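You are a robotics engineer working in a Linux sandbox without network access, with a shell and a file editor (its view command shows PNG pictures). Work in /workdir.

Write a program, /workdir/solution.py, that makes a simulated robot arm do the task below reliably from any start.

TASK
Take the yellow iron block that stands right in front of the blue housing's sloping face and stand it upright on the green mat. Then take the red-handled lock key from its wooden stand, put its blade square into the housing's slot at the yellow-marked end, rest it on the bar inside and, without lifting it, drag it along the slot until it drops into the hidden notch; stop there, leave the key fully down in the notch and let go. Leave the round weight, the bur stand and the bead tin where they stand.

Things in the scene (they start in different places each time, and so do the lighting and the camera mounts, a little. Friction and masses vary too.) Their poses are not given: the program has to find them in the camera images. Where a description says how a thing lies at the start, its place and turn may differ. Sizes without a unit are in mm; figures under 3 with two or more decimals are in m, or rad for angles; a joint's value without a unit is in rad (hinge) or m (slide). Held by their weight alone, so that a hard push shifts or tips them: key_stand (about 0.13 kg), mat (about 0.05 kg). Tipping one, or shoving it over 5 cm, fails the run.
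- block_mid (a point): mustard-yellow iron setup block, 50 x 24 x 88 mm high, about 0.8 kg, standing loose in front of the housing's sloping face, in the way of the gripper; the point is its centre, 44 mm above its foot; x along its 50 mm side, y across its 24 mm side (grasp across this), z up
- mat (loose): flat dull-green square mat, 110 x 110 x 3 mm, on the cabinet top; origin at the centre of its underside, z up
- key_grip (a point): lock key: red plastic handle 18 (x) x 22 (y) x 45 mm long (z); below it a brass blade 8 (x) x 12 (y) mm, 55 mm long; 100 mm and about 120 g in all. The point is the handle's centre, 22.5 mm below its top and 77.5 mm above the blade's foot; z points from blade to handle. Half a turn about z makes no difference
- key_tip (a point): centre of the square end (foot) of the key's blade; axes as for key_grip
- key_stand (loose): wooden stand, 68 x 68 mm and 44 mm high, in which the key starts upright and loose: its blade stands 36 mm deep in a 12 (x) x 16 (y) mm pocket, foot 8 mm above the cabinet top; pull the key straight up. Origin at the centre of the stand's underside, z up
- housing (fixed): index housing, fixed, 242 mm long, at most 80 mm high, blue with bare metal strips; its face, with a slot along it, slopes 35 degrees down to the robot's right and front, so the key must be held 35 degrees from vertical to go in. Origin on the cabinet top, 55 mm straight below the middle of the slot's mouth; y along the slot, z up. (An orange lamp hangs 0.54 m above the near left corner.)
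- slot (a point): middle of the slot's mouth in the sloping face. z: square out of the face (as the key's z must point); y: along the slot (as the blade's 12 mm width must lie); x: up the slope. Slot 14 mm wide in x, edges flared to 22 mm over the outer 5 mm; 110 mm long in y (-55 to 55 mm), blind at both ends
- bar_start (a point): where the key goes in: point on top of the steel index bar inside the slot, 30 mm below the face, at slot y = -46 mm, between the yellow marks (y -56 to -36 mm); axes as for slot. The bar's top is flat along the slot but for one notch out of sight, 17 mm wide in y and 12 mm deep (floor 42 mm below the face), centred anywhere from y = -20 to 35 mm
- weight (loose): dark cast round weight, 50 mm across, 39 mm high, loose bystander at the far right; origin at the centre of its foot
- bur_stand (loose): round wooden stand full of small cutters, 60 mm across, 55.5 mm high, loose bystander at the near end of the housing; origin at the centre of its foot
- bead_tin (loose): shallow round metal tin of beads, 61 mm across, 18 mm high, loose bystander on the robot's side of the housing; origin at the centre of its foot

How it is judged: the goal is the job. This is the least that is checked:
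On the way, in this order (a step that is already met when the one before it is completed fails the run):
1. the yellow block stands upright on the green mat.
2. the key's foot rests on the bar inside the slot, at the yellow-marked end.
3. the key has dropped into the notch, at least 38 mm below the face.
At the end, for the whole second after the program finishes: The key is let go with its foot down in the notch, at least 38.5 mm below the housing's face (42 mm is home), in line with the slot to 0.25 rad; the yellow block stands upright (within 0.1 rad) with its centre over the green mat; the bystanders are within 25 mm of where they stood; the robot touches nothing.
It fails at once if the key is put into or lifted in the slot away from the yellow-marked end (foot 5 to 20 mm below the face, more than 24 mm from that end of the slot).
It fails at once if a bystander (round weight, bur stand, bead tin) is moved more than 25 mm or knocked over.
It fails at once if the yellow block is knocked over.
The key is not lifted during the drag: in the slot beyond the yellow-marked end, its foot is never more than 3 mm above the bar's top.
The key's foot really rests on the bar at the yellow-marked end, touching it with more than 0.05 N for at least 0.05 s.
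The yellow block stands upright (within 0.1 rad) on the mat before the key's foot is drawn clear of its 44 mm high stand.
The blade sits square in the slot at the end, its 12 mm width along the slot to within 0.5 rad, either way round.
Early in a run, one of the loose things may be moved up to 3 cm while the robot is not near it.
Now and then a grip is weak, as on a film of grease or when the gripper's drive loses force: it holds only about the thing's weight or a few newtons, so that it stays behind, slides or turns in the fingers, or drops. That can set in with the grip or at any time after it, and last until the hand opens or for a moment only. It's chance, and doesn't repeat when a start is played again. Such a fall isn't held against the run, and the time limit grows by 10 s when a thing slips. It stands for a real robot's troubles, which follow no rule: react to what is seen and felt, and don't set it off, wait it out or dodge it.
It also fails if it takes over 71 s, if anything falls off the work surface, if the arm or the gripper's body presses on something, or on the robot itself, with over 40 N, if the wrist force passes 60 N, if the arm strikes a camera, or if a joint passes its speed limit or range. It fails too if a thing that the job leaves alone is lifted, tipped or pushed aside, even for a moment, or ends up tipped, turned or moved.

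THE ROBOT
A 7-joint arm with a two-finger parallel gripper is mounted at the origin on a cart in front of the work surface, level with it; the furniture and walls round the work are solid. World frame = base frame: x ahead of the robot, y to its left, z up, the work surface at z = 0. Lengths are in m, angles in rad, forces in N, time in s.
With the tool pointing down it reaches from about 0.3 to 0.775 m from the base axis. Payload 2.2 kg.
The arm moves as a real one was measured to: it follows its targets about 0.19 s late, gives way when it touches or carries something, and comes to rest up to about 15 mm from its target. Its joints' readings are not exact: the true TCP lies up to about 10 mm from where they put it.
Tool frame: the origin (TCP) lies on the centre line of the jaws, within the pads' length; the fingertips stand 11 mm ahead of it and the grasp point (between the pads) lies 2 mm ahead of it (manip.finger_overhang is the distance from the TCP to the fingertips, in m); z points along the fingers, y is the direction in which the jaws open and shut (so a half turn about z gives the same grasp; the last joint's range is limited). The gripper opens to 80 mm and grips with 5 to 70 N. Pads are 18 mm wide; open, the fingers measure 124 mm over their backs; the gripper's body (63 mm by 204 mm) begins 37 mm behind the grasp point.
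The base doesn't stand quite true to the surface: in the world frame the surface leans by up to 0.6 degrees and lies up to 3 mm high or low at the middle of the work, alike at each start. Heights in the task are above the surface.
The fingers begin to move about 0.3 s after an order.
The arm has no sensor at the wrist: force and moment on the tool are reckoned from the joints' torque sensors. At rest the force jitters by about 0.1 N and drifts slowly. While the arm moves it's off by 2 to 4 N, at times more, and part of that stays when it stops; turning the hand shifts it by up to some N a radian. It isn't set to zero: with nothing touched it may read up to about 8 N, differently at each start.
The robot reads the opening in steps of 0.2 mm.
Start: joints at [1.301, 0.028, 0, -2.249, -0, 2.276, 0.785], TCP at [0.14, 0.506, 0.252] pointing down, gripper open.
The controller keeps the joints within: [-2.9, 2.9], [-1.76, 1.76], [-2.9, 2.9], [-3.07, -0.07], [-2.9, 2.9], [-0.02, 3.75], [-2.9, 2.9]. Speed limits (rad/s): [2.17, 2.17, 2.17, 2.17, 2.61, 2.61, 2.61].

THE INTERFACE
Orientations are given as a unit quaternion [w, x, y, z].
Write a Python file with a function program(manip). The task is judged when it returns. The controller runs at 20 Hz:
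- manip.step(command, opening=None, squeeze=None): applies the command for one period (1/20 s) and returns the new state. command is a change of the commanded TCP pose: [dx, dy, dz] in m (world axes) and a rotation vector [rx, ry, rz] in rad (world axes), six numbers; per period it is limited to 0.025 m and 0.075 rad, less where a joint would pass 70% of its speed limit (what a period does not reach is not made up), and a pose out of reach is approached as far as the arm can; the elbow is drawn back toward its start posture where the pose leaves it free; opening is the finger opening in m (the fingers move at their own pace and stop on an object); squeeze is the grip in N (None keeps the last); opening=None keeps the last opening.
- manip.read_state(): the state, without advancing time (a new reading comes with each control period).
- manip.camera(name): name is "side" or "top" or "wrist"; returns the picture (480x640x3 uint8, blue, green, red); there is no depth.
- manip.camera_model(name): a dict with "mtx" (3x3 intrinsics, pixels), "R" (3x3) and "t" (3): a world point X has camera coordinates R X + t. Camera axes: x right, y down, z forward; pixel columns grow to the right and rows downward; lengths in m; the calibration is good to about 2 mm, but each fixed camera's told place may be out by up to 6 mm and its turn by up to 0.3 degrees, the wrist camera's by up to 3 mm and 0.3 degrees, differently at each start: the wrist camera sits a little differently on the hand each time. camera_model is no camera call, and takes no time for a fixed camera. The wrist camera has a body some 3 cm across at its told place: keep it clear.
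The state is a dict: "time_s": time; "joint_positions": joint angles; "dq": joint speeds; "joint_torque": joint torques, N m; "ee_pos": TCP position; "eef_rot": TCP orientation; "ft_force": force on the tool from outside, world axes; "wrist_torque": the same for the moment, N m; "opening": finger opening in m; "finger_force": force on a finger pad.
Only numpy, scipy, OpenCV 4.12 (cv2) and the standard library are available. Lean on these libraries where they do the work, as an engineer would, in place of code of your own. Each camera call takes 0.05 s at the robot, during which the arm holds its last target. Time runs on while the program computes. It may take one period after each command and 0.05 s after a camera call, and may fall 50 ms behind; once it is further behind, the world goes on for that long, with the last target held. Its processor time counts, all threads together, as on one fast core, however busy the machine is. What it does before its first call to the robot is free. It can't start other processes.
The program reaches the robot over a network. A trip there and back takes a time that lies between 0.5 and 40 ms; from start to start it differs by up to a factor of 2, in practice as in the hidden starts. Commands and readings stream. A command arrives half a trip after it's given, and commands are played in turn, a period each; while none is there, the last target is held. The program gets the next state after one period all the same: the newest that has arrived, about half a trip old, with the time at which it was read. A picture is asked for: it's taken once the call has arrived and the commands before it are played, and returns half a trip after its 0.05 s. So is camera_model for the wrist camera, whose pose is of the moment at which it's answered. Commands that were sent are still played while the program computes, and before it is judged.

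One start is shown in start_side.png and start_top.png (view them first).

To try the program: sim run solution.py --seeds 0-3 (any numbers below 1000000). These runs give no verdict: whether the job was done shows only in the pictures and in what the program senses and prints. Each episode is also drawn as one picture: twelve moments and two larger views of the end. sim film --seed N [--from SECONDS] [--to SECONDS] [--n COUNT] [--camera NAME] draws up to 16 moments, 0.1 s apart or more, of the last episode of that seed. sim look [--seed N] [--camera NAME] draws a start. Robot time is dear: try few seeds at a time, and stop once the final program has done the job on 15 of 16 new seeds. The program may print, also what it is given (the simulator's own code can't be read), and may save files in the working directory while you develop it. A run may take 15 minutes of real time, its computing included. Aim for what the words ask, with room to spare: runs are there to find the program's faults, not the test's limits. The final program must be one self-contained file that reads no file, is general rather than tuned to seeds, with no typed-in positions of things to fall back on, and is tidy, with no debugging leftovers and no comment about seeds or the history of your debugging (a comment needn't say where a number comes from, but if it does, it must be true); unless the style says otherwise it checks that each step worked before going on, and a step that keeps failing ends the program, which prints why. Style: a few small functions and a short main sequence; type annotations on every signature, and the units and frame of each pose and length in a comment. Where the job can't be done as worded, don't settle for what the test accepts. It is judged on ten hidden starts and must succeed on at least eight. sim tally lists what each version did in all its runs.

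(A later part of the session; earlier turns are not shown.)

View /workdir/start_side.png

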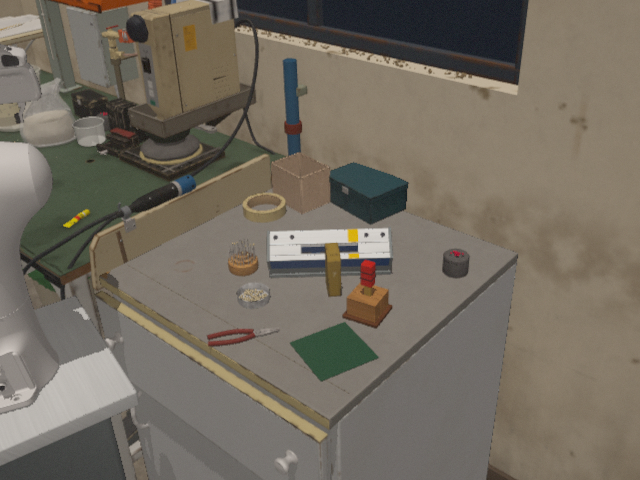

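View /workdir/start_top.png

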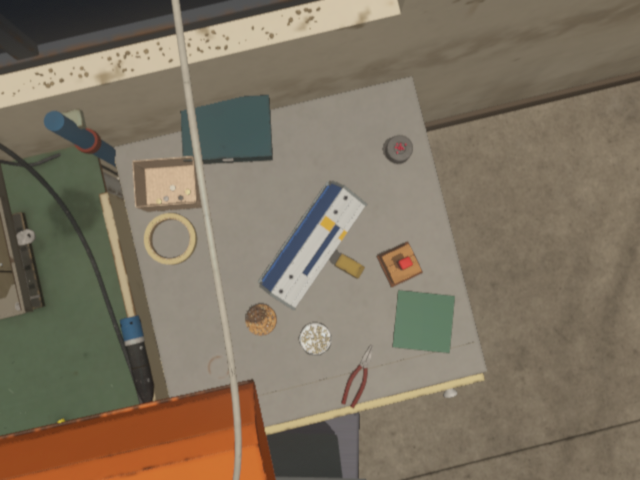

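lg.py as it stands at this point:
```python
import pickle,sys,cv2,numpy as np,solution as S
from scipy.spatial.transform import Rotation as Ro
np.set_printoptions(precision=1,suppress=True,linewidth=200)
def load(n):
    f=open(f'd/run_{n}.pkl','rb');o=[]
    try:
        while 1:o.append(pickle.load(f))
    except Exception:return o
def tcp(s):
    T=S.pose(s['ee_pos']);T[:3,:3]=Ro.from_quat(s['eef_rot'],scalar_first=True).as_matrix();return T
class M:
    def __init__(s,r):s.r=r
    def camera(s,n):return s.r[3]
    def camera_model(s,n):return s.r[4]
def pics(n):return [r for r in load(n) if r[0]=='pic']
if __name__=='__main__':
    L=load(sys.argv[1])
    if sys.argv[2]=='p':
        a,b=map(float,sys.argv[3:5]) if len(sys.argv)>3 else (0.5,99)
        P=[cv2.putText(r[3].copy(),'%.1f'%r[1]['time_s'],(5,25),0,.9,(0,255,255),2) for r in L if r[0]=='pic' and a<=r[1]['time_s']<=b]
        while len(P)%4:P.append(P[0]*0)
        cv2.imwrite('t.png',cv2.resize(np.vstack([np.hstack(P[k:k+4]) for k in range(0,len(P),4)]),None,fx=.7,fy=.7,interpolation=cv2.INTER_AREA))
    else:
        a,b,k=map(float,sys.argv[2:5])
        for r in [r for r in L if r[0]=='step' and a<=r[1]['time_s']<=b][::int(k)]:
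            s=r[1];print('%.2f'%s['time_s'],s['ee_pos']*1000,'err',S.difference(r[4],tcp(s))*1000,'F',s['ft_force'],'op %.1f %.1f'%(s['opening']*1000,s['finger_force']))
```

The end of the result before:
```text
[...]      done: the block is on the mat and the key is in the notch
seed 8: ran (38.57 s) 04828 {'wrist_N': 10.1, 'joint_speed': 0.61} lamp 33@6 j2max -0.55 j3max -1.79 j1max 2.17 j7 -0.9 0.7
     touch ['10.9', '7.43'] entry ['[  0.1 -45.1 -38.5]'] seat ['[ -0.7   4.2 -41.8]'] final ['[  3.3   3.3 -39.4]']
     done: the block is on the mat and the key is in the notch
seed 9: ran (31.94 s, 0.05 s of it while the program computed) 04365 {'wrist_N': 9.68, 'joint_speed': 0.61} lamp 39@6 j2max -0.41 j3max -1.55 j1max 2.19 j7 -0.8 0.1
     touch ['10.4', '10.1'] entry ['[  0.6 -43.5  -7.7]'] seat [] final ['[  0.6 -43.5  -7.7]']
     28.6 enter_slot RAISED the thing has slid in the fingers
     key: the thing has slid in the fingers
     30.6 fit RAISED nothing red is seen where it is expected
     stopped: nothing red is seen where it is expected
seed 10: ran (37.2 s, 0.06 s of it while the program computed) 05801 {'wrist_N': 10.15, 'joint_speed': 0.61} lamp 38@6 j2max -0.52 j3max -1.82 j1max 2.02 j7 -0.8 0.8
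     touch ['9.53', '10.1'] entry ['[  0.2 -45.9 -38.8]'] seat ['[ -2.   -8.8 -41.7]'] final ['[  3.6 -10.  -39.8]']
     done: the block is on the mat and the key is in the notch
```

```bash
cd /workdir; for s in 4 5 6 7 9; do awk "/^seed $s: /{p=1;next} /^seed /{p=0} p" r1.txt | cut -c1-110; echo; done; python3 lg.py 04357 p 5 42; cp t.png t0.png; python3 lg.py 04543 p 5 11; cp t.png t1.png;  python3 lg.py 04365 p 20 42; python3 -c "
import cv2,numpy as np;cv2.imwrite('t.png',np.vstack([cv2.imread('t1.png'),cv2.imread('t.png')]))"
```

View /workdir/t0.png

View /workdir/t.png

```text
  peaks (forces smoothed over 0.04 s; joint_speed as a share of its limit): {'wrist_N': 11.36, 'joint_speed': 
  printed:
    LOG /workdir/d/run_04357.pkl
      0.0 fit [608.8 -41.9  54.7] [ 74.1 -35.    0. ]
      0.0 fit [ 606.5 -101.6    0. ] [58.9  0.   0. ]
      0.0 fit [ 629.1 -237.6    0. ] [80.4  0.   0. ]
      5.1 swing_in None
      6.5 fit [ 612.7 -108.7   -3.3] [59.2  0.   0. ]
      6.5 find_block False
     10.6 fit [ 616.2 -109.9   19.4] [59.   0.7 -0.4]
     10.6 _in_hand [-0.1  0.2 82.9] [   0.    -0.8 -180. ]
     12.3 _touch 12.367760674848942
    block: the thing has slid in the fingers
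     14.3 fit [ 612.3 -108.    -2.8] [59.2  0.   0. ]
     14.3 find_block False
     18.0 fit [ 615.2 -107.8   32.4] [58.9 10.7 -0.5]
     18.0 _in_hand [ 0.7 -1.4 71.5] [  0.  -10.8 180. ]
     18.0 fit [ 650.3 -251.6    0. ] [80.2  0.   0. ]
     18.0 fit [ 393.3 -265.8   85.5] [0. 0. 0.]
     22.0 _touch 10.460395758170966
     22.0 set_block_down None
     24.0 fit [ 651.  -253.    -0.9] [107.9   0.    0. ]
     24.0 fit [ 654.1 -256.3   -0.9] [79.8  0.   0. ]
     24.0 find_block True
     26.0 fit [ 395.6 -267.8   80.8] [-5.1  0.   0. ]
     27.9 fit [ 395.4 -264.6   80.7] [-4.7  0.   0. ]
     30.2 fit [ 396.6 -265.9   77.5] [-4.8  9.4 -0.1]
     30.2 _in_hand [0.6 1.3 3.7] [ -0.  -21.4 180. ]
     31.1 fit [ 397.8 -266.3   98.4] [-4.9 10.  -0.1]
     31.1 _in_hand [1.7 0.7 2.4] [ -0.  -22.2 180. ]
     32.2 draw_key [0.6 1.3 3.7] [ -0.  -21.4 180. ]
     35.1 fit [612.8 -46.8  55.5] [ 74.5 -35.   -0.2]
     35.1 fit [ 599.2 -115.2  129.9] [ 74.4 -35.4   0.2]
     35.1 _in_hand [0.5 1.3 3.9] [ -0.  -21.3 180. ]
     38.1 _touch 10.316198681271004
     38.1 fit [645.8 -96.1 108.8] [ 74.3 -35.   -0.2]
     38.1 _in_hand [0.7 1.2 3.7] [ -0.  -21.4 180. ]
     38.1 foot enter_slot [ -1.1 -45.4 -12. ]
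    key: the blade has not reached the bar
     40.6 fit [612.9 -46.2  55.3] [ 74.6 -35.   -0.3]
     40.6 fit [ 603.6 -118.9  131.1] [ 74.2 -35.2  -0.2]
     40.6 _in_hand [0.5 1.3 4. ] [   0.   -21.3 -180. ]
     43.9 _touch 7.548447526216311
     43.9 fit [645.3 -95.5 109.5] [ 74.4 -34.7  -0.1]
     43.9 _in_hand [0.8 1.1 3.6] [  0.  -21.5 180. ]
     43.9 foot enter_slot [ -1.  -44.9 -11.4]
    key: the blade has not reached the bar
     46.4 fit [612.8 -46.   55.4] [ 74.4 -35.   -0.2]
     46.4 fit [ 603.  -118.6  131.4] [ 74.1 -35.1  -0.1]
     46.4 _in_hand [0.6 1.2 3.9] [  0.  -21.3 180. ]
     49.4 _touch 9.716804938967114
     49.4 fit [645.3 -95.6 109.5] [ 74.2 -34.8  -0.1]
     49.4 _in_hand [0.7 1.1 3.6] [  0.  -21.5 180. ]
     49.4 foot enter_slot [ -1.2 -45.  -11.2]
    key: the blade has not reached the bar
     51.9 fit [612.6 -46.1  55.9] [ 74.3 -35.   -0.1]
     51.9 fit [ 602.8 -118.4  131.4] [ 73.9 -35.    0. ]
     51.9 _in_hand [0.6 1.2 3.8] [  0.  -21.4 180. ]
     54.9 _touch 8.599255321883373
     54.9 fit [645.3 -95.4 109.2] [ 74.1 -35.    0. ]
     54.9 _in_hand [0.5 1.3 3.9] [  0.  -21.3 180. ]
     54.9 foot enter_slot [ -1.1 -44.9 -11.6]
    key: the blade has not reached the bar
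     56.0 enter_slot RAISED the blade could not be put into the slot
    stopped: the blade could not be put into the slot

  peaks (forces smoothed over 0.04 s; joint_speed as a share of its limit): {'wrist_N': 11.47, 'joint_speed': 
  printed:
    LOG /workdir/d/run_04543.pkl
      0.0 fit [626.7 -63.8  54.6] [ 60.6 -35.    0. ]
      0.0 fit [562.7 -98.1   0. ] [51.7  0.   0. ]
      0.0 fit [ 605.  -203.1    0. ] [7.7 0.  0. ]
      5.1 swing_in None
      6.5 fit [ 565.6 -102.2   -1.5] [51.1  0.   0. ]
      6.5 find_block False
     10.5 fit RAISED the yellow thing does not have the expected outline
     10.5 _in_hand RAISED the yellow thing does not have the expected outline
     12.2 _touch 11.596836790391503
    block: the thing has slid in the fingers
     14.2 fit [ 565.2 -102.9   -1.3] [51.  0.  0.]
     14.2 find_block False
     17.8 fit RAISED the yellow thing does not have the expected outline
     17.8 _in_hand RAISED the yellow thing does not have the expected outline
     19.5 _touch 12.84047297273347
    block: the thing has slid in the fingers
     21.5 fit [ 563.6 -103.4   -1.4] [50.9  0.   0. ]
     21.5 find_block False
     25.1 fit RAISED the yellow thing does not have the expected outline
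     25.1 _in_hand RAISED the yellow thing does not have the expected outline
     26.9 _touch 8.896846476879123
    block: the thing has slid in the fingers
     28.8 fit [ 562.4 -103.8   -0.9] [50.9  0.   0. ]
     28.8 find_block False
     32.5 fit RAISED the yellow thing does not have the expected outline
     32.5 _in_hand RAISED the yellow thing does not have the expected outline
     34.2 _touch 9.312889499030042
    block: the thing has slid in the fingers
     36.1 fit [ 561.1 -104.1   -0.7] [50.9  0.   0. ]
     36.1 find_block False
    stopped: the block could not be brought to the mat

  peaks (forces smoothed over 0.04 s; joint_speed as a share of its limit): {'wrist_N': 10.55, 'joint_speed': 
  printed:
    LOG /workdir/d/run_07839.pkl
      0.0 fit [588.8 -51.9  54.5] [ 63.1 -35.    0. ]
      0.0 fit [ 582.3 -112.8    0. ] [75.3  0.   0. ]
      0.0 fit [ 588.6 -243.3    0. ] [6.6 0.  0. ]
      5.1 swing_in None
      6.3 fit [ 582.7 -116.1    1.6] [74.3  0.   0. ]
      6.3 find_block False
     10.3 fit [ 586.4 -115.8   33.2] [74.   0.3 -0.5]
     10.3 _in_hand [ 0.8 -0.2 73.5] [  0.   -0.5 180. ]
     10.3 fit [ 618.6 -236.     0. ] [6.3 0.  0. ]
     10.3 fit [ 437.7 -193.    85.5] [0. 0. 0.]
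     14.1 _touch 10.560381268851785
     14.1 set_block_down None
     16.1 fit [ 620.3 -236.9    4.3] [111.7   0.    0. ]
     16.1 fit [ 613.  -250.     4.3] [5.8 0.  0. ]
     16.1 find_block True
     17.9 fit [ 431.2 -207.1   85.9] [176.6   0.    0. ]
     19.7 fit [ 429.3 -202.8   85.7] [-3.9  0.   0. ]
     22.1 fit [ 429.2 -203.6   86.4] [-3.9  0.7 -0.1]
     22.1 _in_hand [ 0.2  0.9 -0.5] [ -0.  -12.6 180. ]
     22.9 fit [ 426.7 -205.7   82.8] [-4.1 -2.5  0. ]
     22.9 _in_hand [-8.1  1.9 22.6] [   0.    -9.7 -180. ]
    key: the thing has slid in the fingers
     26.4 fit [ 430.9 -208.6   85.8] [175.7   0.    0. ]
     28.4 fit [ 429.2 -204.2   86. ] [-4.  0.  0.]
     30.7 fit [ 428.8 -205.1   86.5] [-4.   0.6 -0.1]
     30.7 _in_hand [-0.2  0.9 -0.2] [ -0.  -12.6 180. ]
     31.6 fit [ 429.6 -205.5  105.8] [-4.2  0.5  0.1]
     31.6 _in_hand [-0.1  0.8 -0.4] [ -0.  -12.6 180. ]
     32.7 draw_key [-0.2  0.9 -0.2] [ -0.  -12.6 180. ]
     35.3 fit [586.3 -55.   60.1] [ 62.8 -35.    0.2]
     35.3 fit [ 565.9 -122.1  129.6] [ 63.3 -35.5   0.3]
     35.3 _in_hand [-0.1  0.8 -0.3] [   0.   -12.5 -180. ]
     39.4 _touch 10.819650621129075
     39.4 fit [616.4 -97.1  93.6] [ 62.8 -34.9   0.1]
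     39.4 _in_hand [-0.1  0.8 -0.3] [   0.   -12.7 -180. ]
     39.4 foot enter_slot [ -0.1 -46.1 -36.4]
     39.4 enter_slot [-0.1  0.8 -0.3] [   0.   -12.5 -180. ]
     39.4 foot seat_key [ -0.1 -46.1 -36.4]
     39.4 foot seat_key [ -0.1 -46.1 -30. ]
     43.2 drag_until_drop True
     43.2 foot seat_key [  0.9  16.1 -32.7]
     43.5 foot seat_key [ -0.4  16.3 -40.4]
     44.0 fit [564.6 -62.7  84.4] [ 62.7 -35.    0.3]
     44.0 _in_hand [-0.1  0.8 -0.4] [  0.  -12.6 180. ]
     44.0 foot seat_key [  0.3  15.9 -41.8]
     44.0 seat_key None
     44.0 foot let_go_in_slot [  1.2  16.7 -42. ]
     45.8 fit [560.8 -69.4  77. ] [ 63.  -45.7  -0.1]
     45.8 foot let_go_in_slot [  3.9  16.  -41.9]
    done: the block is on the mat and the key is in the notch

  peaks (forces smoothed over 0.04 s; joint_speed as a share of its limit): {'wrist_N': 14.77, 'joint_speed': 
  printed:
    LOG /workdir/d/run_07007.pkl
      0.0 fit [616.1   5.3  54.5] [ 59.7 -35.    0. ]
      0.0 fit [585.3 -42.2   0. ] [51.8  0.   0. ]
      0.0 fit [ 416.3 -270.4    0. ] [1.3 0.  0. ]
      5.1 swing_in None
      6.6 fit [583.4 -46.5   1. ] [51.5  0.   0. ]
      6.6 find_block False
     10.6 fit [583.9 -46.2  20.7] [51.3 -0.4 -0.3]
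     10.6 _in_hand [-1.9 -2.1 85.2] [ -0.  -0. 180.]
     12.3 _touch 11.091151325595845
    block: the thing has slid in the fingers
     14.4 fit [580.8 -47.4   0.6] [51.3  0.   0. ]
     14.4 find_block False
     18.1 fit [584.4 -45.6  33.4] [51.1 -0.6 -0.4]
     18.1 _in_hand [ 1.5 -1.3 74.5] [   0.     0.3 -180. ]
     18.1 fit [ 396.8 -272.7    0. ] [1.3 0.  0. ]
     18.1 fit [ 670.7 -191.7   85.5] [0. 0. 0.]
     22.9 _touch 9.877278428207736
     22.9 set_block_down None
     25.2 fit [ 398.3 -271.9    3.3] [50.2  0.   0. ]
     25.2 fit [ 399.  -281.7    3.3] [1.1 0.  0. ]
     25.2 find_block True
     27.2 fit [ 670.  -204.2   82. ] [37.1  0.   0. ]
     28.4 fit [ 669.7 -203.    82.2] [36.8  0.   0. ]
     30.6 fit [ 669.1 -202.1   82. ] [36.8 -0.1  0.1]
     30.6 _in_hand [ 0.3 -0.7  0.1] [  0.  -11.9 180. ]
     31.6 fit [ 671.2 -202.1  101.5] [36.7  0.  -0.1]
     31.6 _in_hand [ 0.5 -0.8 -0.1] [  0.  -12.1 180. ]
     32.7 draw_key [ 0.3 -0.7  0.1] [  0.  -11.9 180. ]
     34.7 fit [612.2   2.3  59.4] [ 59.5 -35.    0.1]
     34.7 fit [590.2 -63.2 131.6] [ 59.7 -34.8   0.2]
     34.7 _in_hand [ 0.7 -1.  -0.6] [  0.  -12.3 180. ]
     38.2 _touch 9.545073071276507
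     38.2 fit [640.1 -40.5  91.8] [ 59.5 -35.2   0.1]
     38.2 _in_hand [ 0.3 -0.8 -0.2] [  0.  -12.2 180. ]
     38.2 foot enter_slot [  0.4 -45.6 -37.4]
     38.2 enter_slot [ 0.7 -1.  -0.6] [  0.  -12.3 180. ]
     38.2 foot seat_key [  0.4 -45.6 -37.4]
     38.2 foot seat_key [  0.4 -45.6 -30. ]
     42.9 drag_until_drop True
     42.9 foot seat_key [ -0.2  30.2 -31.8]
     43.2 foot seat_key [ -0.6  31.3 -38.3]
     43.6 fit [577.5   3.2  81.1] [ 59.4 -35.5   0.2]
     43.6 _in_hand [ 0.1 -0.5  0.3] [  0.  -11.9 180. ]
     43.6 foot seat_key [ -0.8  30.8 -41.8]
     43.6 seat_key None
     43.6 foot let_go_in_slot [ -0.9  29.8 -42.5]
     45.8 fit [573.9  -3.9  77.4] [ 59.6 -45.2  -0.1]
     45.8 foot let_go_in_slot [  3.7  29.8 -40. ]
    done: the block is on the mat and the key is in the notch

  peaks (forces smoothed over 0.04 s; joint_speed as a share of its limit): {'wrist_N': 9.68, 'joint_speed': 0
  printed:
    LOG /workdir/d/run_04365.pkl
      0.0 fit [660.3 -77.6  54.6] [ 71.9 -35.    0. ]
      0.0 fit [ 640.9 -136.1    0. ] [57.6  0.   0. ]
      0.0 fit [ 562.8 -244.     0. ] [6.4 0.  0. ]
      5.1 swing_in None
      6.5 fit [ 635.1 -144.5   -0.1] [56.5  0.   0. ]
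      6.5 find_block False
     10.6 fit [ 636.2 -143.9   31. ] [56.5  0.4  0. ]
     10.6 _in_hand [ 0.2 -0.2 73. ] [  0.   -0.5 180. ]
     10.6 fit [ 568.8 -234.5    0. ] [6.5 0.  0. ]
     10.6 fit [ 378.5 -267.6   85.5] [0. 0. 0.]
     14.1 _touch 10.497709754770248
     14.1 set_block_down None
     16.1 fit [ 569.4 -234.3    2.9] [50.8  0.   0. ]
     16.1 fit [ 576.3 -245.1    2.9] [5.8 0.  0. ]
     16.1 find_block True
     17.6 fit [ 384.  -277.1   83.9] [24.4  0.   0. ]
     19.0 fit [ 382.7 -274.6   84. ] [24.  0.  0.]
     21.4 fit [ 383.  -275.5   85.1] [24.   0.7 -0.1]
     21.4 _in_hand [-0.1  1.2 -0.8] [   0.   -12.8 -180. ]
     22.3 fit [ 383.8 -276.2  105.1] [23.7  0.4  0.1]
     22.3 _in_hand [-0.1  1.2 -0.7] [   0.   -12.7 -180. ]
     23.4 draw_key [-0.1  1.2 -0.8] [   0.   -12.8 -180. ]
     25.8 fit [651.9 -85.2  57.3] [ 71.6 -35.    0.1]
     25.8 fit [ 648.1 -149.2  127.3] [ 72.3 -35.9  -0.1]
     25.8 _in_hand [-0.8  1.2  0.3] [  0.  -12.1 180. ]
     28.6 _touch 10.13123660269378
     28.6 fit [ 683.2 -139.   107.9] [ 71.6 -26.8   0.1]
     28.6 _in_hand [-6.2  3.   3.4] [ -0.  -20.2 180. ]
     28.6 enter_slot RAISED the thing has slid in the fingers
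    key: the thing has slid in the fingers
     28.6 foot let_go_in_slot [  0.6 -43.5  -7.7]
     30.6 fit RAISED nothing red is seen where it is expected
    stopped: nothing red is seen where it is expected
```

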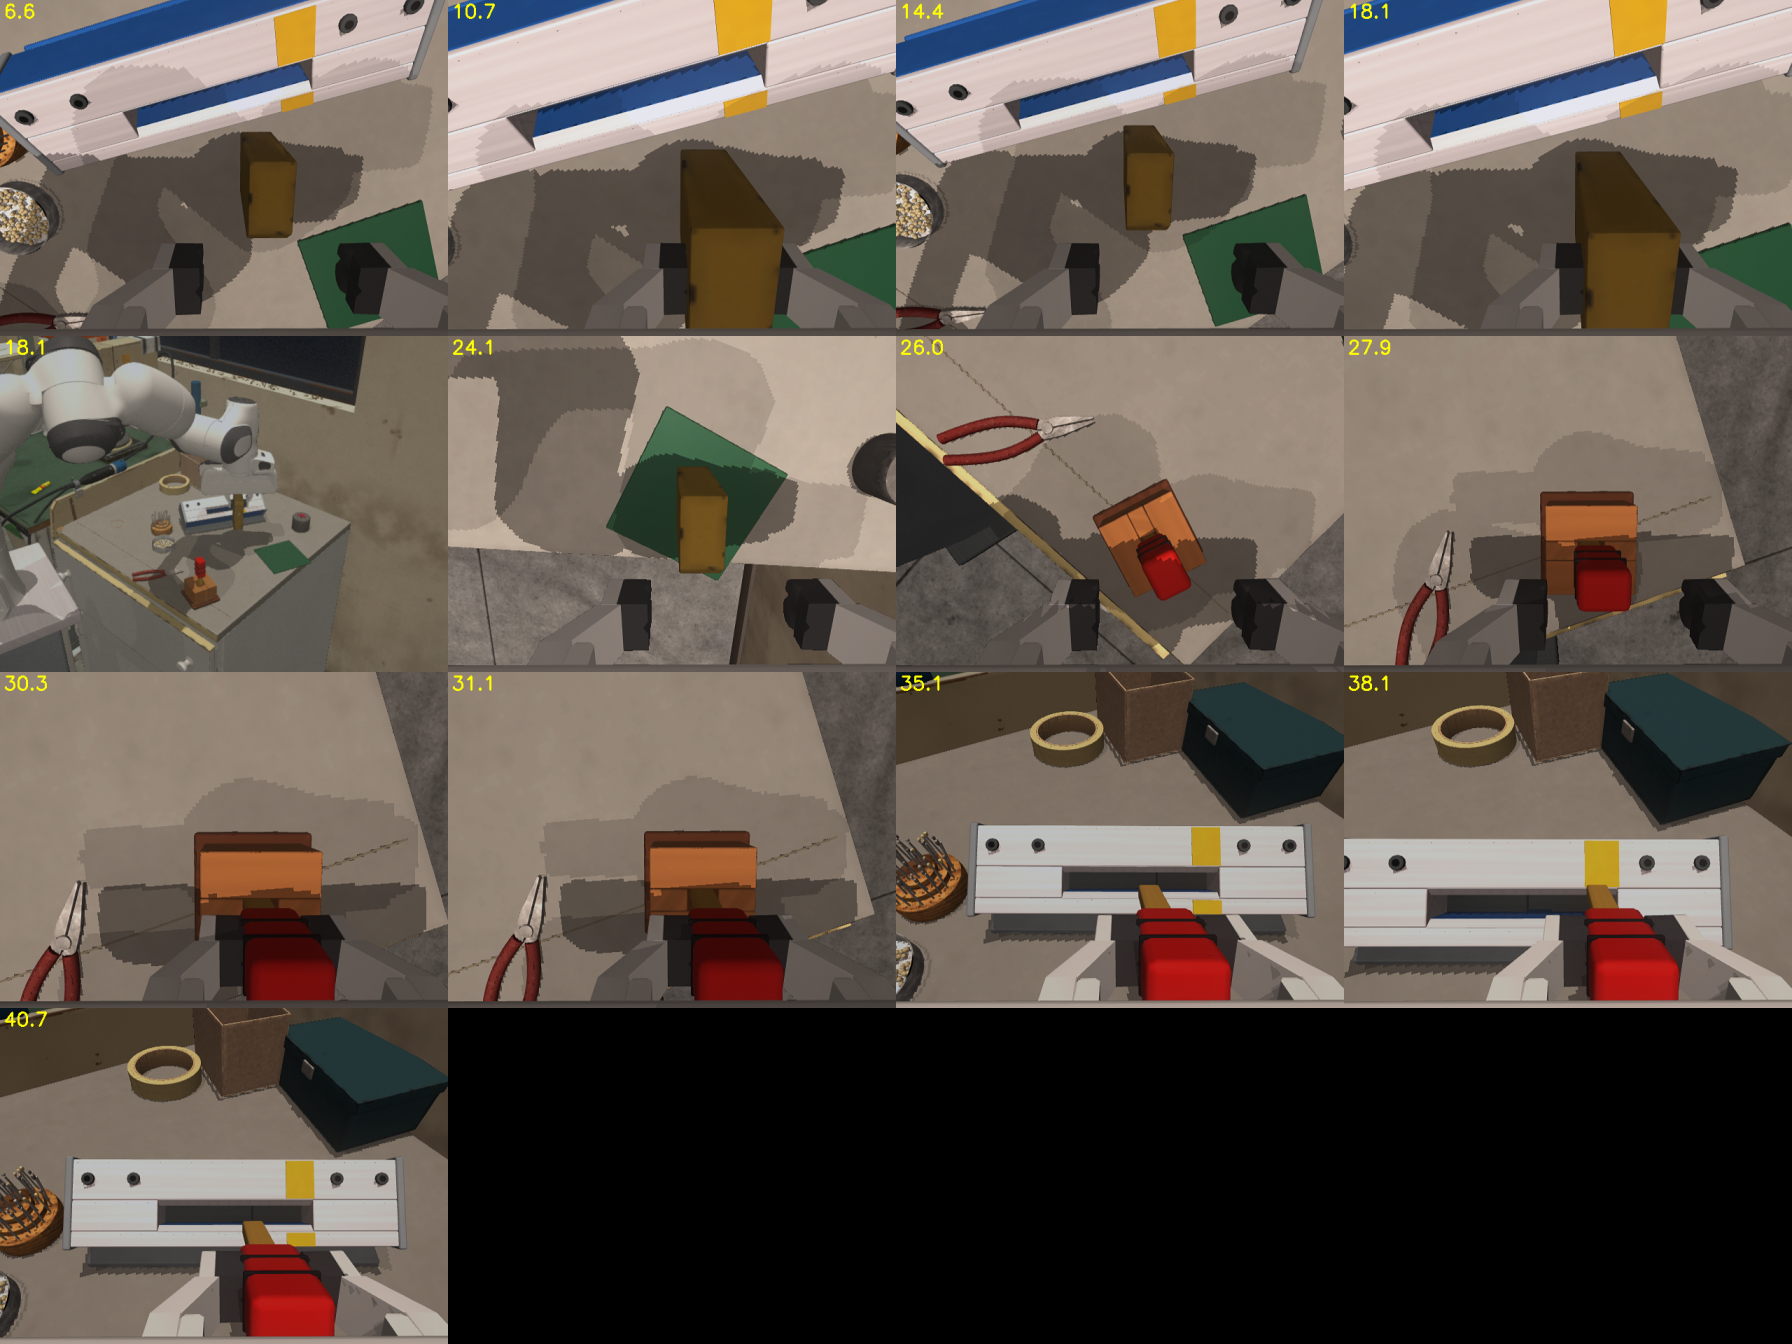

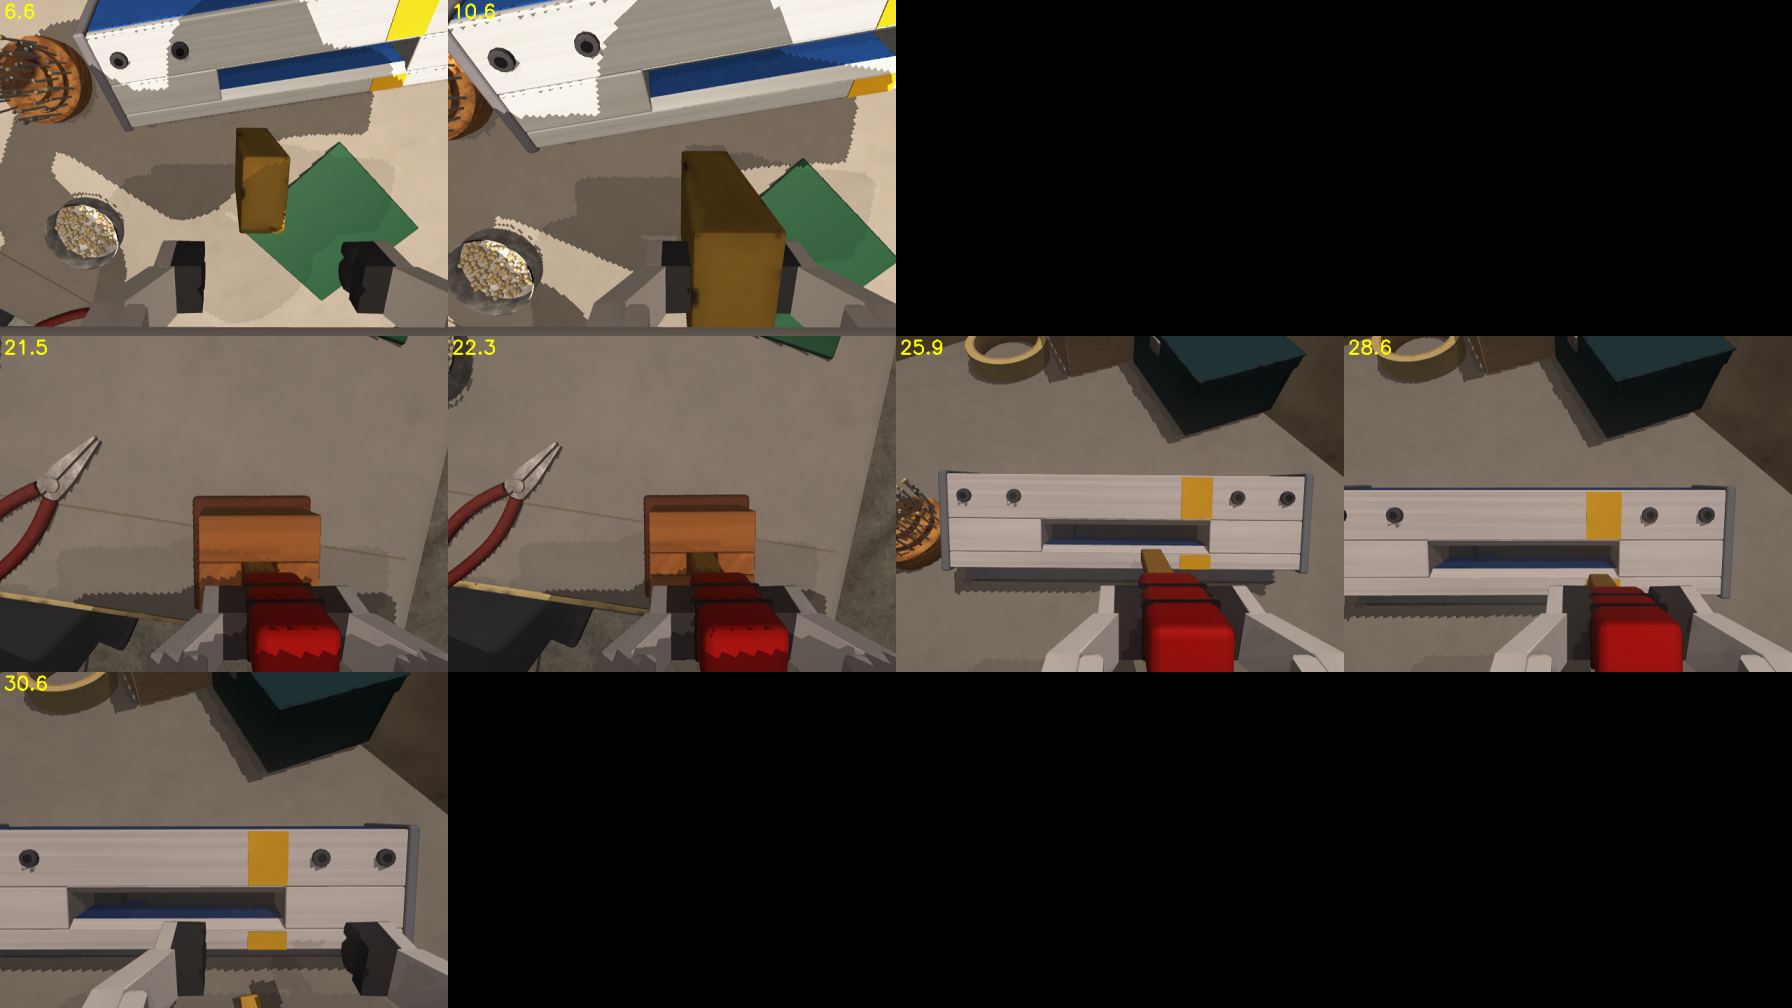

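```bash
cd /workdir; python3 lg.py 04365 25.5 29.5 2; echo; python3 lg.py 07007 9 11 2; echo;python3 lg.py 04357 9 11 2; echo; python3 lg.py 07839 21.8 23.5 2; sim film --seed 9 --from 26 --to 30.5 --n 8 --camera wrist; python3 lg.py 07007 p 10 19
```

View /workdir/t.png

View /workdir/pics/part_3_9.png

```text
25.52 [ 646.2 -149.6  125.6] err [  0.6   2.3   3.9 -10.4   1.   -3. ] F [-1.5 -2.1 -1.6] op 21.6 69.6
25.62 [ 646.6 -150.4  127.5] err [ 0.1  3.1  2.  -4.3  2.6 -3.7] F [-2.2 -1.8 -2.2] op 21.6 69.6
25.72 [ 647.  -149.9  128.2] err [-0.2  2.6  1.3 -2.3  2.7 -4.8] F [-0.5 -3.  -1.7] op 21.6 69.6
25.82 [ 647.1 -148.6  128.1] err [-0.3  1.3  1.4 -2.7  1.7 -6.2] F [-2.5 -2.7 -2.7] op 21.6 52.4
25.98 [ 646.7 -147.7  127.8] err [ 0.5  0.5  1.6 -3.5  0.7 -7.3] F [-2.3 -2.1 -3.9] op 21.8 17.2
26.07 [ 646.7 -147.7  127.6] err [ 3.   0.7  1.7 -4.3  0.3 -7. ] F [-2.2 -0.6 -2.7] op 21.8 17.2
26.18 [ 647.6 -148.1  126.9] err [ 6.6  1.5  1.8 -4.4  0.1 -6.3] F [-1.9 -1.9 -2.7] op 21.8 17.2
26.27 [ 650.3 -148.1  126.6] err [10.2  2.2  1.6 -3.6  1.2 -5.6] F [-3.  -2.2 -2.9] op 21.8 17.2
26.38 [ 655.3 -147.2  126.8] err [12.6  2.1  0.7 -4.2  3.3 -4.1] F [-1.5 -0.7 -2.9] op 21.8 17.2
26.48 [ 661.8 -145.8  127. ] err [11.4  1.2 -0.  -1.2  3.6 -3.8] F [-2.1 -0.3 -3.8] op 21.8 17.2
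26.57 [ 668.5 -144.   127. ] err [ 8.3 -0.2 -0.4  3.1  2.6 -4.6] F [-1.1 -2.3 -2.7] op 21.8 17.2
26.68 [ 673.9 -142.8  126.5] err [ 4.3 -1.3 -0.   7.9  2.  -4.5] F [-1.9 -2.7 -2.1] op 21.8 17.2
26.77 [ 677.5 -141.9  126.6] err [ 0.7 -2.1 -0.2  8.   4.1 -2.9] F [-1.7  0.3 -1.8] op 21.8 17.2
26.88 [ 677.5 -142.4  126.5] err [ 0.7 -1.7 -0.   2.7  1.2 -1.7] F [-1.9 -1.1 -3. ] op 21.8 17.2
26.98 [ 677.6 -143.9  126.3] err [ 0.6 -0.2  0.2  0.4 -1.  -1. ] F [-3.9 -1.5 -2.1] op 21.8 17.2
27.07 [ 677.9 -145.   126.4] err [ 0.3  0.9  0.   0.5 -0.8  0.5] F [-1.8 -1.7 -0.8] op 21.8 17.2
27.18 [ 678.  -145.1  126.5] err [ 0.4  1.7 -0.9  0.6 -0.6  0.7] F [-2.3 -1.3 -1.1] op 21.8 17.2
27.27 [ 678.  -144.7  126.3] err [ 0.8  2.6 -2.7  0.7 -1.   0.1] F [-3.4 -2.1 -0.5] op 21.8 17.2
27.38 [ 677.8 -143.9  124.6] err [ 1.6  3.7 -3.9  2.5 -3.1 -1.5] F [-0.7 -1.4 -2.1] op 21.8 17.2
27.48 [ 677.9 -142.7  121.8] err [ 2.1  4.4 -3.9  5.9 -4.9 -2.5] F [-0.2 -1.4 -2.7] op 21.8 17.2
27.57 [ 678.6 -140.6  119.1] err [ 2.1  4.2 -4.1  7.4 -4.8 -3. ] F [-1.8 -1.5 -2.4] op 21.8 17.2
27.68 [ 679.5 -138.   116.8] err [ 1.8  3.5 -4.7  5.5 -3.3 -3. ] F [-0.4 -1.8 -2. ] op 21.8 17.2
27.77 [ 680.4 -136.   115.3] err [ 1.5  3.4 -6.   2.7 -1.6 -2. ] F [-2.9 -4.6  3. ] op 21.6 70.1
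27.88 [ 681.  -136.3  115.1] err [ 1.6  5.6 -8.8  3.1 -0.1 -0. ] F [-3.3 -3.6  1.2] op 21.6 70.0
27.98 [ 681.2 -136.3  115.1] err [  2.    7.6 -11.5   3.5   0.6   0.8] F [-4.4 -4.9  3.1] op 21.6 70.0
28.07 [ 681.3 -136.5  115.4] err [-0.6  0.1 -0.4  3.4  1.   1.1] F [-3.3 -2.1 -3.2] op 21.6 70.0
28.18 [ 681.  -136.5  115.1] err [-0.3  0.2 -0.1  2.6 -0.1  0.6] F [-2.5 -3.9  0.9] op 21.6 70.0
28.27 [ 680.9 -136.5  115. ] err [-0.2  0.1  0.   2.4 -0.3  0.5] F [-2.9 -4.5  2.9] op 21.6 70.0
28.38 [ 680.9 -136.4  114.9] err [-0.2  0.   0.1  2.1 -0.3  0.5] F [-3.  -5.5  5.6] op 21.6 70.0
28.48 [ 680.9 -136.4  114.8] err [-0.2  0.   0.1  1.9 -0.5  0.5] F [-3.5 -6.3  7.8] op 21.6 70.0
28.57 [ 680.9 -136.4  114.8] err [-0.2  0.   0.1  1.8 -0.5  0.5] F [-3.4 -6.4  7.5] op 21.6 70.0
28.73 [ 680.9 -136.4  114.8] err [-0.2  0.1  0.   1.8 -0.5  0.5] F [-3.3 -6.6  7.4] op 21.6 70.0
28.83 [ 680.9 -136.4  114.8] err [-0.2  0.1 -0.   1.8 -0.3  0.5] F [-3.3 -5.8  6.2] op 21.6 70.0
28.93 [ 681.  -136.6  115. ] err [-0.3  0.3 -0.2  1.8  0.   0.9] F [-3.2 -3.2  0.8] op 21.6 70.0
29.03 [ 681.  -136.9  115.1] err [-0.3  0.6 -0.3  1.8  0.2  1.3] F [-2.  -2.  -2.4] op 21.6 70.0
29.13 [ 681.  -136.9  115.1] err [-0.3  0.6 -0.3  1.8  0.2  1.3] F [-1.4 -1.9 -2.6] op 21.6 70.0
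29.23 [ 681.  -136.9  115.1] err [-0.3  0.6 -0.3  1.8  0.2  1.3] F [-1.6 -1.5 -2.3] op 23.3 0.0
29.33 [ 681.  -136.9  115.1] err [-0.3  0.6 -0.3  1.8  0.2  1.3] F [-1.8 -1.5 -2.5] op 31.7 0.0
29.43 [ 681.  -136.9  115.1] err [-0.3  0.6 -0.3  1.8  0.2  1.3] F [-1.8 -1.5 -2.4] op 41.5 0.0

9.03 [583.3 -47.   76.8] err [ 0.2  0.5 -0.8  0.8 -1.   0.4] F [ 1.3 -2.2 -0.4] op 49.9 0.0
9.13 [583.2 -46.9  76.7] err [ 0.2  0.4 -0.7  0.6 -1.2  0.4] F [ 1.3 -2.4 -0.8] op 44.6 0.0
9.23 [583.1 -46.8  76.5] err [ 0.3  0.3 -0.5  0.1 -1.5  0.3] F [ 1.  -2.6 -0.7] op 35.0 0.0
9.33 [583.1 -46.7  76.2] err [ 0.4  0.2 -0.3 -0.4 -1.8  0.3] F [ 1.  -3.8 -1.5] op 25.2 1.1
9.43 [583.1 -46.7  76.2] err [ 0.3  0.1 -0.2 -0.3 -1.5  0.1] F [-1.5 -3.8 -0.1] op 24.0 69.9
9.53 [583.1 -46.7  76.2] err [ 0.3  0.1 -0.2 -0.2 -1.4  0.1] F [ 0.8 -3.1 -0.7] op 24.0 70.0
9.63 [583.5 -46.7  76.4] err [-0.   0.2 -0.4  1.3 -0.  -0.4] F [ 0.2 -2.4 -2.7] op 24.2 30.0
9.73 [584.3 -46.1  77.7] err [-0.8 -0.5 -1.2  1.   2.9 -0.9] F [-1.9 -4.6 -4. ] op 24.2 29.7
9.83 [585.9 -44.5  80.9] err [-2.5 -2.  -2.1 -2.2  8.7 -2.1] F [ 0.4 -3.7 -3.2] op 24.2 29.7
9.93 [586.4 -44.   84.9] err [-3.  -2.5 -1.9 -2.8  9.2 -2.3] F [ 1.5 -2.1 -2.5] op 24.2 29.7
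10.03 [586.5 -44.6  88.9] err [-3.1 -2.   0.2 -2.6  8.4 -1.1] F [ 1.6 -1.8 -5.5] op 24.0 70.0
10.13 [586.  -46.1  91.1] err [-2.5 -0.4  5.1 -1.3  5.8  1.3] F [ 0.8 -2.3 -7.9] op 24.0 70.0
10.23 [585.7 -47.2  94.2] err [-2.2  0.6  7.1 -2.3  4.5  4.4] F [ 1.3 -2.  -8.1] op 24.0 70.0
10.33 [586.  -46.9  98.7] err [-2.6  0.3  5.9 -6.7  4.6  7.7] F [ 1.5 -4.8 -7.1] op 24.0 70.0
10.43 [586.5 -46.  102.8] err [ -3.1  -0.5   3.2 -10.1   5.6   8. ] F [ 1.2 -1.4 -6. ] op 24.0 70.0
10.53 [586.8 -46.1 105. ] err [-3.4 -0.5  1.  -7.2  8.   5.7] F [ 1.1 -2.3 -6.7] op 24.0 70.0
10.63 [586.1 -46.2 105.9] err [-2.7 -0.3  0.1 -2.9  8.1  3.8] F [ 1.7 -3.8 -6.2] op 24.0 70.0
10.80 [584.7 -46.  105.7] err [-1.3 -0.5 -0.1  0.1  4.4  2. ] F [ 0.3 -3.4 -5.4] op 24.0 70.0
10.90 [584.5 -46.  105.5] err [-1.  -0.6 -1.6  0.2  3.7  1.8] F [ 1.4 -2.7 -5.3] op 24.0 70.0
11.00 [584.1 -46.6 104.7] err [-0.7  0.1 -4.   1.1  2.3  2.5] F [ 2.3 -1.3 -6.7] op 24.0 70.0

9.03 [ 612.6 -109.4   72.5] err [ 0.2  0.7 -0.8  0.1 -0.6  0.6] F [-3.  -0.6 -1.1] op 48.5 0.0
9.13 [ 612.5 -109.3   72.3] err [ 0.2  0.6 -0.6 -0.3 -0.8  0.6] F [-2.8  0.2 -0.3] op 40.1 0.0
9.23 [ 612.4 -109.2   72. ] err [ 0.3  0.5 -0.4 -0.8 -1.1  0.6] F [-2.8  0.7  0.7] op 30.2 0.0
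9.33 [ 612.4 -109.    71.9] err [ 0.3  0.4 -0.2 -1.  -1.2  0.5] F [-4.4 -0.4  0.2] op 24.0 70.0
9.43 [ 612.4 -109.    71.9] err [ 0.3  0.4 -0.2 -1.  -1.2  0.4] F [-5.  -0.1  0.6] op 24.0 70.0
9.53 [ 612.4 -109.    71.9] err [ 0.3  0.3 -0.2 -0.9 -1.   0.4] F [-4.9 -0.2  0.3] op 24.0 70.0
9.63 [ 612.6 -108.9   72.1] err [ 0.1  0.2 -0.4 -0.2 -0.3 -0.2] F [-2.9 -1.  -6. ] op 24.0 70.0
9.73 [ 613.1 -108.2   72.6] err [-0.3 -0.5  0.5 -0.   1.2 -1.3] F [-3.6 -0.6 -9.5] op 24.0 70.0
9.83 [ 613.8 -107.    74.2] err [-1.  -1.7  2.1 -1.2  3.1 -2.8] F [-1.7  0.5 -8.7] op 24.0 70.0
9.93 [ 614.  -106.3   77.8] err [-1.3 -2.4  3.7 -2.2  2.1 -3.1] F [-3.6  1.2 -7.2] op 24.0 70.0
10.03 [ 614.4 -106.5   82.4] err [-1.7 -2.2  6.1 -4.   2.7 -1.9] F [-4.2  1.7 -8.5] op 24.0 70.0
10.13 [ 615.  -107.1   87.4] err [-2.3 -1.6  7.2 -6.3  4.7  0.4] F [-3.6  0.5 -7.3] op 24.0 70.0
10.23 [ 615.6 -107.8   92.4] err [-2.8 -0.9  6.5 -8.4  6.6  2.7] F [-3.7  0.7 -8.3] op 24.0 70.0
10.33 [ 615.9 -108.4   96.8] err [-3.1 -0.2  4.4 -9.2  7.1  5.3] F [-4.6  0.9 -7.3] op 24.0 70.0
10.43 [ 616.3 -109.2  100. ] err [-3.6  0.5  1.7 -5.7  8.7  5.5] F [-4.6  0.5 -6.9] op 24.0 70.0
10.53 [ 616.2 -109.8  101.7] err [-3.5  1.1  0.  -0.7  9.6  4.3] F [-3.8  1.7 -7.3] op 24.0 70.0
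10.63 [ 615.5 -109.6  102.2] err [-2.8  0.9 -0.5  2.   7.6  2.7] F [-3.2  0.1 -8.7] op 24.0 70.0
10.80 [ 614.2 -107.6  102.3] err [-1.5 -1.1 -1.  -1.9  1.8  3.4] F [-3.3  0.2 -7.8] op 24.0 70.0
10.90 [ 613.9 -107.4  102.1] err [-1.2 -1.3 -2.5 -2.2  1.1  3.1] F [-4.   2.2 -6.9] op 24.0 70.0
11.00 [ 613.7 -108.5  101.4] err [-1.  -0.2 -5.   1.   1.1  2.1] F [-3.3  0.7 -7.2] op 24.0 70.0

21.80 [ 429.2 -202.5   86. ] err [ 0.1 -0.3 -0.2  1.1 -0.5 -0.2] F [ 2.5 -2.6  2.3] op 35.0 0.0
21.90 [ 429.1 -202.6   85.9] err [ 0.1 -0.2 -0.2  1.2 -0.6 -0.1] F [ 2.3 -2.   2.2] op 25.2 0.0
22.00 [ 429.1 -202.7   85.9] err [ 0.1 -0.1 -0.2  1.2 -0.4 -0.1] F [ 2.5 -1.8  1.6] op 21.6 69.9
22.17 [ 429.2 -202.7   86. ] err [ 0.1 -0.1 -0.2  0.9 -0.  -0. ] F [ 1.9 -1.5  2.2] op 21.8 22.1
22.27 [ 429.2 -202.7   86. ] err [ 0.  -0.   1.  -0.1  0.6  0.3] F [ 2.1 -2.1  2.3] op 22.1 3.6
22.37 [ 428.8 -202.5   86.2] err [ 0.5 -0.3  3.4 -1.3 -2.2  0.3] F [ 1.4 -2.7  1.7] op 22.1 3.4
22.47 [ 428.6 -202.6   88.6] err [ 0.7 -0.2  5.3 -0.7 -7.   1.8] F [ 2.7 -1.2 -0.9] op 22.1 3.4
22.57 [ 429.5 -203.3   93.4] err [-0.2  0.5  6.   2.4 -5.3  3. ] F [ 0.7 -2.   0.3] op 22.1 3.4
22.67 [ 430.4 -203.6   98.5] err [-1.1  0.8  5.3  4.3 -1.1  4.3] F [ 2.2 -1.  -0.7] op 22.1 3.4
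22.77 [ 430.5 -203.6  102.9] err [-1.3  0.8  3.7  3.5  1.6  6.6] F [ 1.5 -0.8  1.8] op 22.1 3.4
22.87 [ 430.2 -203.8  105.7] err [-0.9  1.   2.1  0.3  2.3  7.1] F [ 2.  -2.   1.4] op 22.1 3.4
23.03 [ 429.9 -204.   106.9] err [-0.6  1.2  0.8  0.7  4.   1.1] F [ 1.5 -3.   1.9] op 22.1 3.4
23.13 [ 430.  -203.8  107. ] err [-0.7  1.   0.8  0.7  4.1  0.6] F [ 1.9 -3.1  1.2] op 22.1 3.4
23.23 [ 430.  -203.7  107. ] err [-0.7  1.   0.7  0.7  4.2  0.6] F [ 1.7 -3.5  1.8] op 22.1 3.4
23.33 [ 430.1 -203.5  107.2] err [-0.9  0.8  0.5  1.1  3.8 -0.1] F [ 1.1 -4.3  1. ] op 22.1 3.4
23.43 [ 430.2 -203.4  107.7] err [-0.9  0.6  0.1  1.8  3.1 -0.7] F [ 1.4 -3.1  2.2] op 22.1 3.4
picture: /workdir/pics/part_3_9.png
```

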